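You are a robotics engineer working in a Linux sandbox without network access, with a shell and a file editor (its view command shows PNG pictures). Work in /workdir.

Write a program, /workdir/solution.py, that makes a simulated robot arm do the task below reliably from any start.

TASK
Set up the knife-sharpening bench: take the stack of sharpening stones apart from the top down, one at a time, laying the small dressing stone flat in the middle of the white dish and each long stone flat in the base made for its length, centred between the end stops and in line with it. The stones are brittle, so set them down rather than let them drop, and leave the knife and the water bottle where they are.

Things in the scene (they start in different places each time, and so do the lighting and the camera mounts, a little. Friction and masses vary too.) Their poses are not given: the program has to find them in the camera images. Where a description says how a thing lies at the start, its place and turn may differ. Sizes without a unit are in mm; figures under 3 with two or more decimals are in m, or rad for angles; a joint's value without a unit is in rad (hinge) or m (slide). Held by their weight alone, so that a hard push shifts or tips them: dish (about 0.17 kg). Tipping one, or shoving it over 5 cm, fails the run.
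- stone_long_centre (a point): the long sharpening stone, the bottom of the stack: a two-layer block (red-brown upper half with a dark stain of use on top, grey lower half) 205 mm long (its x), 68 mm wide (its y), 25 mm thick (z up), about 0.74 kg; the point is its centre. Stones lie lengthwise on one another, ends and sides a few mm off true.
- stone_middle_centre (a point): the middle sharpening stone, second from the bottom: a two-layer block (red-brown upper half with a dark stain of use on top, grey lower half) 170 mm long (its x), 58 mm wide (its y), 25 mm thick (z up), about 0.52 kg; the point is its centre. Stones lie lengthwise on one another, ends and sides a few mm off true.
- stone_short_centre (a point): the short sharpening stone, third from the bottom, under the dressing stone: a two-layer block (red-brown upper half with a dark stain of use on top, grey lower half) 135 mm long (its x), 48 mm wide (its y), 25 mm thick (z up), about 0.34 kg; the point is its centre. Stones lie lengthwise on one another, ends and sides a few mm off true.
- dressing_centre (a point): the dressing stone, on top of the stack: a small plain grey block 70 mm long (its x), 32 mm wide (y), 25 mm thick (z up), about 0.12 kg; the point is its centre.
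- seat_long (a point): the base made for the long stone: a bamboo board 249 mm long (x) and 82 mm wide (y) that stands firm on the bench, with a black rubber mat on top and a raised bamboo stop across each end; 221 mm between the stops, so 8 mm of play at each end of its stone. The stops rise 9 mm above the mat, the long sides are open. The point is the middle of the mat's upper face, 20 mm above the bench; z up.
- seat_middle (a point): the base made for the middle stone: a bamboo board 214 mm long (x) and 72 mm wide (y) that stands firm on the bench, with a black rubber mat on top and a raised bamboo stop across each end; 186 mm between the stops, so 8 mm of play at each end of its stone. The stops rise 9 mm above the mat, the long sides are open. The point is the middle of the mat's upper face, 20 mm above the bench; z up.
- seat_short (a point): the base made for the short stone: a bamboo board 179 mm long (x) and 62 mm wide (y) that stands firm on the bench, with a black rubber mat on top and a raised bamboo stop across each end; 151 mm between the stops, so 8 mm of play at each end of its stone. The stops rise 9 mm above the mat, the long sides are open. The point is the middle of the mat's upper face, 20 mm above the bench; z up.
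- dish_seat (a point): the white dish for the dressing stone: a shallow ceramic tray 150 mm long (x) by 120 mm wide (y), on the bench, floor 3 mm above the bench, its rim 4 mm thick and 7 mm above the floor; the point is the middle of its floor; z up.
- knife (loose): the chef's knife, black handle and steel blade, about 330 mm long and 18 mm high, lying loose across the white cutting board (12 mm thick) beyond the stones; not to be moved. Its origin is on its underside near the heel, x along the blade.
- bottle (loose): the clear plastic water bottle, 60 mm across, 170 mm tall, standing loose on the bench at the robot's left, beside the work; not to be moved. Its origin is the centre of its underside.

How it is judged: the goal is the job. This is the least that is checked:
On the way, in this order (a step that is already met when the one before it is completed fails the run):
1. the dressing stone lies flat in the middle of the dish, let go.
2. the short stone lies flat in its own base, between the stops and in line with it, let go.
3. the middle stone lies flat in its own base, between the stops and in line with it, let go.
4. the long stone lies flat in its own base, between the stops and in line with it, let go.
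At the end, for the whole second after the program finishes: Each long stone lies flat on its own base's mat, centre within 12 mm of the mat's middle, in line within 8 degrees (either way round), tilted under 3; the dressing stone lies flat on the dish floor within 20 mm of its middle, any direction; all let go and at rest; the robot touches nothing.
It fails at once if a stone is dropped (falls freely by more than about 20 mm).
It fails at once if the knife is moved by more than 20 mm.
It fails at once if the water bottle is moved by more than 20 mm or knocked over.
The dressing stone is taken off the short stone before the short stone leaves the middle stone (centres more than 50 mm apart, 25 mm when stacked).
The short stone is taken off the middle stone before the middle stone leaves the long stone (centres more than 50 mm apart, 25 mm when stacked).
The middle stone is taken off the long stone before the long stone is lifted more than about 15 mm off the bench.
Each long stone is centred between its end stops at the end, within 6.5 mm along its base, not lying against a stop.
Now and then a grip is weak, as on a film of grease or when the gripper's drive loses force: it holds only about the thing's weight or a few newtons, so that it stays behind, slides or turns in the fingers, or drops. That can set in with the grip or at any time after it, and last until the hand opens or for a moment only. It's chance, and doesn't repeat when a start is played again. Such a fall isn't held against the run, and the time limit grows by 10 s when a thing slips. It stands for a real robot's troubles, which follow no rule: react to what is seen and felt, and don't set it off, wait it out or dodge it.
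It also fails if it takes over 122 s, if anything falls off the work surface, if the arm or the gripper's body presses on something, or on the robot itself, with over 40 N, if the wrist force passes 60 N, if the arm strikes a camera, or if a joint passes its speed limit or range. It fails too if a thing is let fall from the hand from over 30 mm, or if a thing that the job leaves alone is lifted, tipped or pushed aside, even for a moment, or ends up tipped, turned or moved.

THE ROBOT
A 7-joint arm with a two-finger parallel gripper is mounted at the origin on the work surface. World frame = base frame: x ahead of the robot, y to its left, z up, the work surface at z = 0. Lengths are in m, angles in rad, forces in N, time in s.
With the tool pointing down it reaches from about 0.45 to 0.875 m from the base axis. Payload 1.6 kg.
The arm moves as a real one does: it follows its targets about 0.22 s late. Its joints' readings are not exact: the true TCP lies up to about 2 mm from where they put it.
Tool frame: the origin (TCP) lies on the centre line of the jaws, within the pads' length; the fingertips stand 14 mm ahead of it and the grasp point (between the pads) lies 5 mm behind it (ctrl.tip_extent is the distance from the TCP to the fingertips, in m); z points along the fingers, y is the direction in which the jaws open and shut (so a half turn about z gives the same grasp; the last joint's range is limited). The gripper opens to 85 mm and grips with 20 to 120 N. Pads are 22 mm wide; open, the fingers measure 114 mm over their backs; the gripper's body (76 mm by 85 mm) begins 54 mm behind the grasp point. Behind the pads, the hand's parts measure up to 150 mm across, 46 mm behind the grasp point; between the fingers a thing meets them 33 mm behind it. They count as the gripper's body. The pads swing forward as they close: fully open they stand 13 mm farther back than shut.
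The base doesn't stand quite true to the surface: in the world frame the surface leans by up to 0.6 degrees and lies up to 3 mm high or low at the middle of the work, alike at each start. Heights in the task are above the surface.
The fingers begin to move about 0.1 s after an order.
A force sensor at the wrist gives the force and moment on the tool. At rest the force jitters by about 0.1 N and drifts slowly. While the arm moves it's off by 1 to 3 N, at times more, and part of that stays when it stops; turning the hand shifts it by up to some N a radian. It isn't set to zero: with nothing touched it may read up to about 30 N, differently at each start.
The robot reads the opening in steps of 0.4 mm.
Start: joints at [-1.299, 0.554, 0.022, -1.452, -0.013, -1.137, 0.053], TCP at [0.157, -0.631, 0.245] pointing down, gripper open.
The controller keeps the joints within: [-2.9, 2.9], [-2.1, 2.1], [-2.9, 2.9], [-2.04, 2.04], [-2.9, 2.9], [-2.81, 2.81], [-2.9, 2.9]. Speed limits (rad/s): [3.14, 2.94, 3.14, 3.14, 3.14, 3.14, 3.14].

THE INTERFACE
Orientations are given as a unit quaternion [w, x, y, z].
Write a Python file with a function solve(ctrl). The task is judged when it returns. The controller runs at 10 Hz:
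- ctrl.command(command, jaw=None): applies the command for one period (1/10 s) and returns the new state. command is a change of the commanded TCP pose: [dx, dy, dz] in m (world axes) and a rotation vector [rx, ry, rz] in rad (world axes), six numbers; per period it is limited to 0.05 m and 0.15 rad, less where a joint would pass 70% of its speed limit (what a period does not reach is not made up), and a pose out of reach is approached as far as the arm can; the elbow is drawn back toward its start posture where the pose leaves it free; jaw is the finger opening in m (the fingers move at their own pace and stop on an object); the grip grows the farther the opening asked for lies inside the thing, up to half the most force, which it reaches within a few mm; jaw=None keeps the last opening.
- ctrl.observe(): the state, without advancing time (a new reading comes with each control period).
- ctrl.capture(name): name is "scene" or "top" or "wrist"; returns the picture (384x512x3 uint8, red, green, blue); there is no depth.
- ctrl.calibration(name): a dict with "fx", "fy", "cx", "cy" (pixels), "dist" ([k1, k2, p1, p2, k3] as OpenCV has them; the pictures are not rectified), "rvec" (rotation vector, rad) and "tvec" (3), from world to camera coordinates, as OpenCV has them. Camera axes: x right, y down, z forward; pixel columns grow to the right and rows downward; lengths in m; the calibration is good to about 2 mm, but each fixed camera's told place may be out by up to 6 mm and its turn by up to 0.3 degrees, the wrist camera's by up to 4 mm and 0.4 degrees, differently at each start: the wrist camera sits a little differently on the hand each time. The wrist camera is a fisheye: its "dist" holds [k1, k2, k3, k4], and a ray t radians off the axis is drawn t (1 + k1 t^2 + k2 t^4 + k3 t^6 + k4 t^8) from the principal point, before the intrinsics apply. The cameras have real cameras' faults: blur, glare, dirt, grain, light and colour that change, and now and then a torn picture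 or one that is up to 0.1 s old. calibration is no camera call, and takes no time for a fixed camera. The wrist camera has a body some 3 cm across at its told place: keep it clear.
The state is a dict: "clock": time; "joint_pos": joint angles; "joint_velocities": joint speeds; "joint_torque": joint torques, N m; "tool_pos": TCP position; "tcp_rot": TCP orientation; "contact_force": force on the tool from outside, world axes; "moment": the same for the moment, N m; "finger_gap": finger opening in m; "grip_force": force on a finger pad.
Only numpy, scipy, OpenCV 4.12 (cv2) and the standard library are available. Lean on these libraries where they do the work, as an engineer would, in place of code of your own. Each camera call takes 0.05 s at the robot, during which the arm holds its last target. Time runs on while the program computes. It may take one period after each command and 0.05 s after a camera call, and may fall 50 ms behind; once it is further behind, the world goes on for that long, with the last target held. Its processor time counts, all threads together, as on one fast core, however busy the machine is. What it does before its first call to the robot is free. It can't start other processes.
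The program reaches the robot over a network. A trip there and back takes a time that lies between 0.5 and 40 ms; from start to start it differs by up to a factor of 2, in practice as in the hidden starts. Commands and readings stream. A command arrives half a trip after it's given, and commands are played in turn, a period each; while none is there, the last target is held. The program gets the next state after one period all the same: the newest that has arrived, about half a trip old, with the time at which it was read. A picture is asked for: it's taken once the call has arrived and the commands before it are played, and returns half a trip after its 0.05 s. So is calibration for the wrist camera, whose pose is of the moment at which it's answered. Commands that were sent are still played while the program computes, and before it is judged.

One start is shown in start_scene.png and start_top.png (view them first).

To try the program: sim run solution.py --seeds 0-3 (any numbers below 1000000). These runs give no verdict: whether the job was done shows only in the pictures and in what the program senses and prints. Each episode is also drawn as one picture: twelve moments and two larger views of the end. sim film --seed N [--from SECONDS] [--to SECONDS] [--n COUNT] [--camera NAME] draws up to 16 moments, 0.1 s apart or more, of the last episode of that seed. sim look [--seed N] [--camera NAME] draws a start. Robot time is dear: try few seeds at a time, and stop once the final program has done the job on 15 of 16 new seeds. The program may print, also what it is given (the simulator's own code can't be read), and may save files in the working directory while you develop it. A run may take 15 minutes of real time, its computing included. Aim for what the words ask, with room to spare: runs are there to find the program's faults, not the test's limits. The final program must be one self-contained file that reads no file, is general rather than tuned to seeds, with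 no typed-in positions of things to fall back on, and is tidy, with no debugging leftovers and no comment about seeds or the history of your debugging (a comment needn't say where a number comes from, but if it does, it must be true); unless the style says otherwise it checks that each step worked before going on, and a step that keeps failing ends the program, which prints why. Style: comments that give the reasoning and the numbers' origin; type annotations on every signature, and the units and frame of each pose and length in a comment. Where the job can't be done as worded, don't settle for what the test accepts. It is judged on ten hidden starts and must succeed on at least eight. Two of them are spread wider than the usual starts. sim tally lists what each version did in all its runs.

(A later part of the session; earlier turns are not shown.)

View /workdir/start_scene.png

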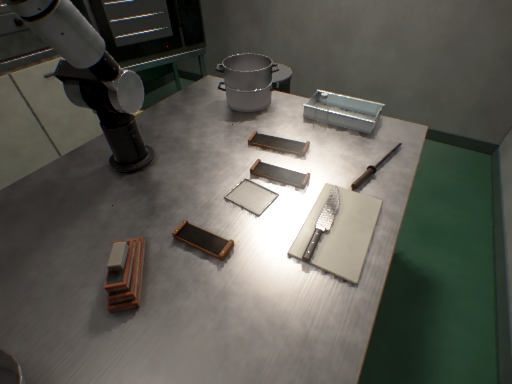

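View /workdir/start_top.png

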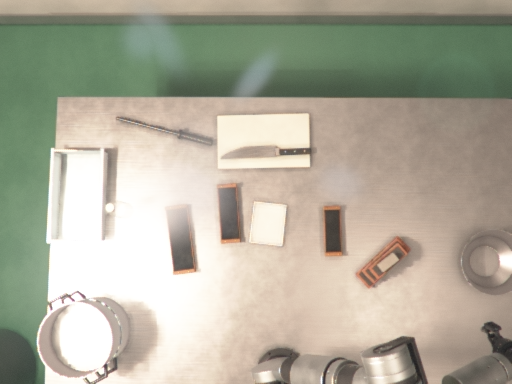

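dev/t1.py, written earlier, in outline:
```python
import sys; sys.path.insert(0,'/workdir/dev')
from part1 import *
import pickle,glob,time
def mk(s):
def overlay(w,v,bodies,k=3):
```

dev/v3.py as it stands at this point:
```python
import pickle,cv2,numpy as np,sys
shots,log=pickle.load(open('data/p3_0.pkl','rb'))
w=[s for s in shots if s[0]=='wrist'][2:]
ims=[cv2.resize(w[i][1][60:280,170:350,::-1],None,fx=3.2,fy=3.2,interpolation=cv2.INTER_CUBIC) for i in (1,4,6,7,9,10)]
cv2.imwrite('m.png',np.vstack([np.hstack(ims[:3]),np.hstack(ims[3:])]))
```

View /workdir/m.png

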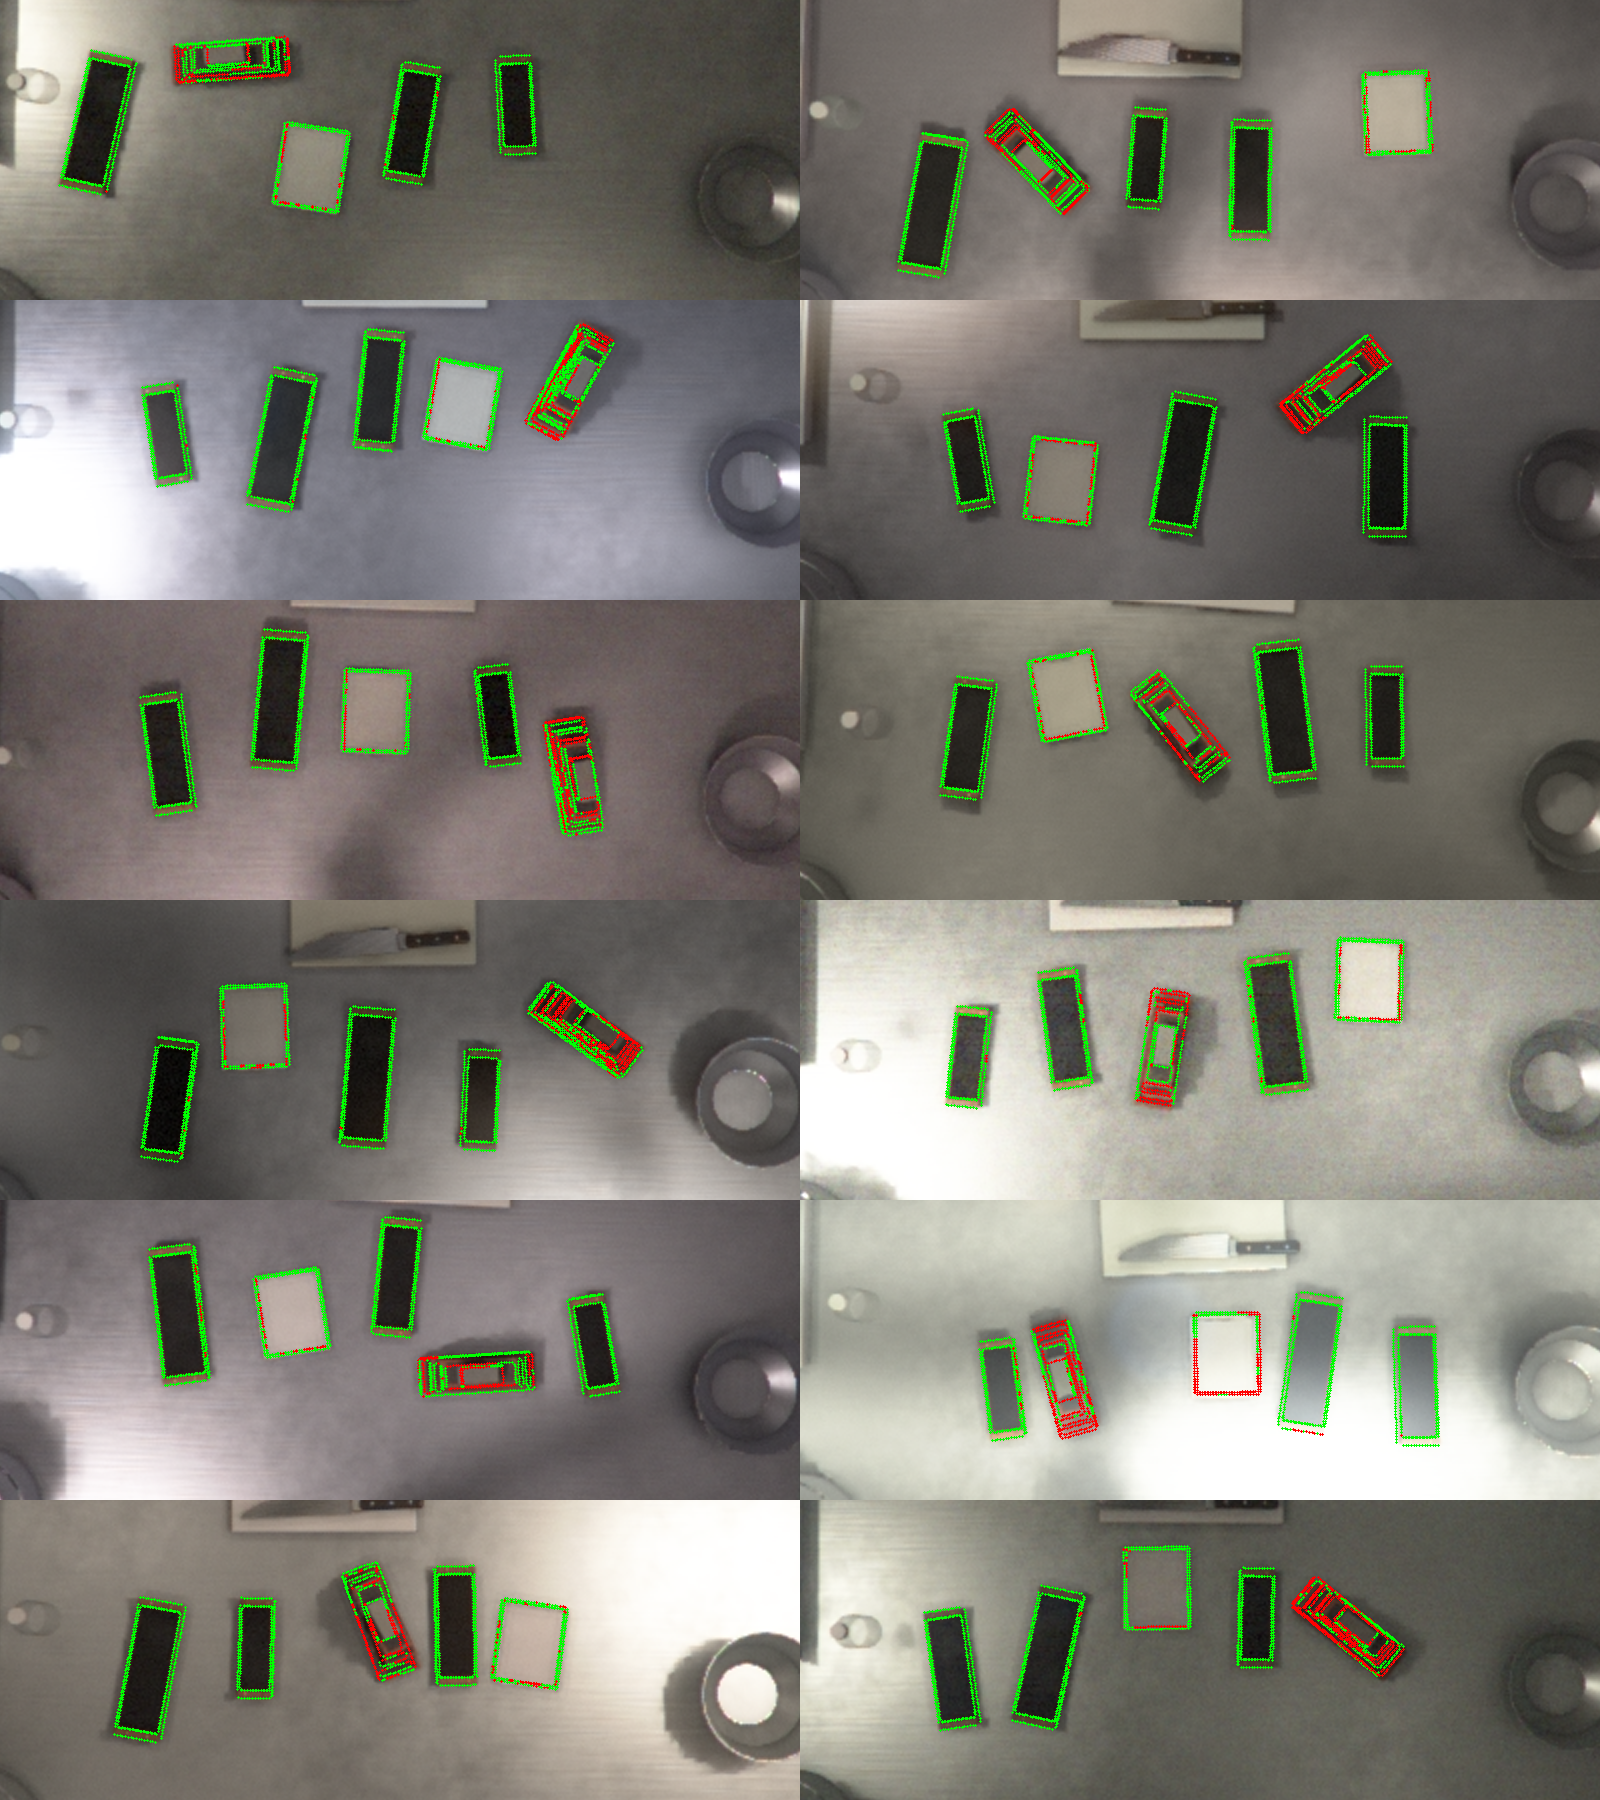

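```bash
cd /workdir; cat > dev/t2.py <<'E'
from t1 import *
sh,_=pickle.load(open('data/p3_0.pkl','rb'))
top,scene=mk(sh[0]),mk(sh[2]); w=World()
w.reset(w.bench,Pose.at(.5,0,0),[0,0,1.7*MM,.3*DEG,.3*DEG,0])
plan=Plan(w,[0.5,0],(.36,.76)); lay=find_layout(plan,[top])
for n in BASE_SIZES: w.lay(w.seats[n],lay[n],MAT_HEIGHT,.012,3*DEG)
for n in BASE_SIZES: w.fit([top],w.seats[n])
w.lay(w.stack,lay['stack'],0,.01,3*DEG)
for k,n in enumerate(reversed(STONE_SIZES)): w.reset(w.stones[n],w.stack.pose@Pose.at(z=THICKNESS*(k+.5)),[.004,.003,.0002,0,0,2*DEG],on=w.stack)
W=[mk(s) for s in sh if s[0]=='wrist'][2:]
out=[]
def rep(b,s):
    sd=lambda b:np.sqrt(np.diag(w.cov)[w.slot(b)])*1e3
    m=w.mounts['wrist']
    print(b.name,round(s,2),b.pose.p*1e3,round(b.pose.yaw/DEG,2),sd(b)[:3],'mount',m.pose.p*1e3,rotvec_of(m.pose.R)/DEG,sd(m)[:3],'bench',round(w.bench.pose.p[2]*1e3,1),rotvec_of(w.bench.pose.R)[:2]/DEG)
for i,bs in ((0,'middle'),(1,'middle'),(2,'middle'),(3,'long'),(4,'long'),(5,'long'),(9,'short'),(10,'short'),(7,0),(8,0),(6,0)):
    w.allow_for_arm_error()
    B=[w.seats[bs]] if bs else [w.stones[n] for n in STONE_SIZES]
    for b in B: t=time.time(); rep(b,w.fit([W[i]],b))
    im,c=overlay(w,W[i],B,4); out.append(crop(im,c,330,620))
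print(time.time()-t)
cv2.imwrite('m.png',np.vstack([np.hstack(out[:5]),np.hstack(out[6:])]))
E
OMP_NUM_THREADS=1 python dev/t2.py
```

View /workdir/m.png

```text
middle base 0.97 [ 480.078 -494.311   19.497] 0.84 [2.328 2.2   2.232] mount [-1.429  0.933  0.96 ] [-0.029 -0.001 -0.257] [2.014 2.026 1.933] bench -0.2 [0.042 0.148]
middle base 0.97 [ 479.397 -494.734   19.734] 0.79 [2.214 2.12  1.939] mount [-1.458  0.926  0.768] [-0.031  0.007 -0.275] [2.013 2.005 1.842] bench -0.5 [-0.01   0.241]
middle base 0.98 [ 479.127 -494.557   20.96 ] 0.77 [2.203 2.165 1.896] mount [-1.47   0.696  1.398] [ 0.029  0.03  -0.254] [2.012 1.999 1.811] bench 0.3 [-0.054  0.372]
long base 0.96 [ 532.732 -315.998   20.393] -2.49 [2.229 2.157 1.692] mount [-1.392  0.677  1.63 ] [ 0.005  0.053 -0.285] [2.006 1.994 1.756] bench 0.5 [-0.015  0.313]
long base 0.94 [ 532.791 -316.107   20.115] -2.51 [2.184 2.097 1.708] mount [-1.386  0.817  1.243] [-0.002  0.04  -0.298] [2.005 1.989 1.718] bench -0.1 [-0.078  0.322]
long base 0.93 [ 532.718 -316.058   20.221] -2.51 [2.206 2.14  1.781] mount [-1.388  0.786  1.272] [-0.021  0.046 -0.3  ] [2.004 1.988 1.711] bench -0.0 [-0.074  0.294]
short base 0.94 [513.141  77.035  22.729] -1.36 [2.159 2.133 1.691] mount [-1.34   0.165  2.919] [-0.042  0.035 -0.337] [2.001 1.973 1.61 ] bench 2.3 [0.293 0.324]
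short base 0.91 [513.91   76.292  22.825] -1.36 [2.141 2.079 1.683] mount [-1.394  0.2    2.915] [-0.016  0.078 -0.31 ] [2.    1.971 1.591] bench 2.4 [0.296 0.289]
dressing stone 0.67 [588.458 -56.391  89.217] 40.52 [2.171 2.22  1.844] mount [-1.297 -0.042  2.848] [-0.004  0.074 -0.31 ] [1.97  1.943 1.588] bench 2.4 [0.296 0.271]
short stone 0.91 [600.62  -61.466  64.834] 46.1 [2.042 2.041 1.774] mount [-1.502  0.041  2.9  ] [ 0.032  0.044 -0.323] [1.968 1.941 1.584] bench 2.9 [0.293 0.223]
middle stone 1.0 [602.57  -63.139  39.451] 42.73 [2.073 2.069 1.745] mount [-1.603  0.059  2.884] [ 0.006  0.039 -0.322] [1.968 1.94  1.583] bench 2.6 [0.294 0.233]
long stone 0.79 [599.207 -59.861  14.903] 40.98 [2.1   2.088 1.734] mount [-1.606  0.049  2.957] [ 0.015  0.031 -0.329] [1.968 1.94  1.582] bench 3.0 [0.308 0.191]
dressing stone 0.62 [588.747 -56.246  89.815] 41.29 [2.125 2.145 1.832] mount [-1.601  0.054  2.942] [ 0.014  0.029 -0.33 ] [1.968 1.94  1.582] bench 2.9 [0.305 0.191]
short stone 0.93 [600.578 -61.449  65.156] 46.19 [2.048 2.044 1.791] mount [-1.586  0.087  2.91 ] [ 0.042  0.013 -0.338] [1.967 1.94  1.581] bench 3.2 [0.292 0.177]
middle stone 0.98 [602.321 -62.784  39.933] 42.7 [2.074 2.067 1.769] mount [-1.578  0.082  2.888] [ 0.032  0.003 -0.34 ] [1.967 1.94  1.58 ] bench 3.0 [0.291 0.16 ]
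long stone 0.91 [598.843 -59.23   15.236] 40.47 [2.099 2.083 1.76 ] mount [-1.567  0.079  2.898] [ 0.034 -0.003 -0.343] [1.967 1.94  1.58 ] bench 3.2 [0.293 0.147]
dressing stone 0.64 [588.772 -55.455  90.373] 40.92 [2.105 2.092 1.848] mount [-1.558  0.089  2.883] [ 0.041 -0.013 -0.34 ] [1.967 1.939 1.58 ] bench 3.3 [0.288 0.136]
short stone 0.82 [601.059 -61.671  62.736] 46.02 [2.046 2.042 1.69 ] mount [-1.585  0.083  2.89 ] [ 0.013  0.022 -0.351] [1.967 1.939 1.579] bench 0.9 [0.314 0.155]
middle stone 1.0 [602.29  -62.408  37.652] 41.99 [2.071 2.061 1.684] mount [-1.574  0.155  2.794] [ 0.06   0.017 -0.35 ] [1.967 1.939 1.578] bench 0.7 [0.28  0.173]
long stone 0.97 [599.722 -59.633  12.875] 40.84 [2.098 2.082 1.679] mount [-1.592  0.126  2.863] [ 0.05   0.034 -0.344] [1.967 1.939 1.578] bench 0.9 [0.296 0.179]
0.0483853816986084
```

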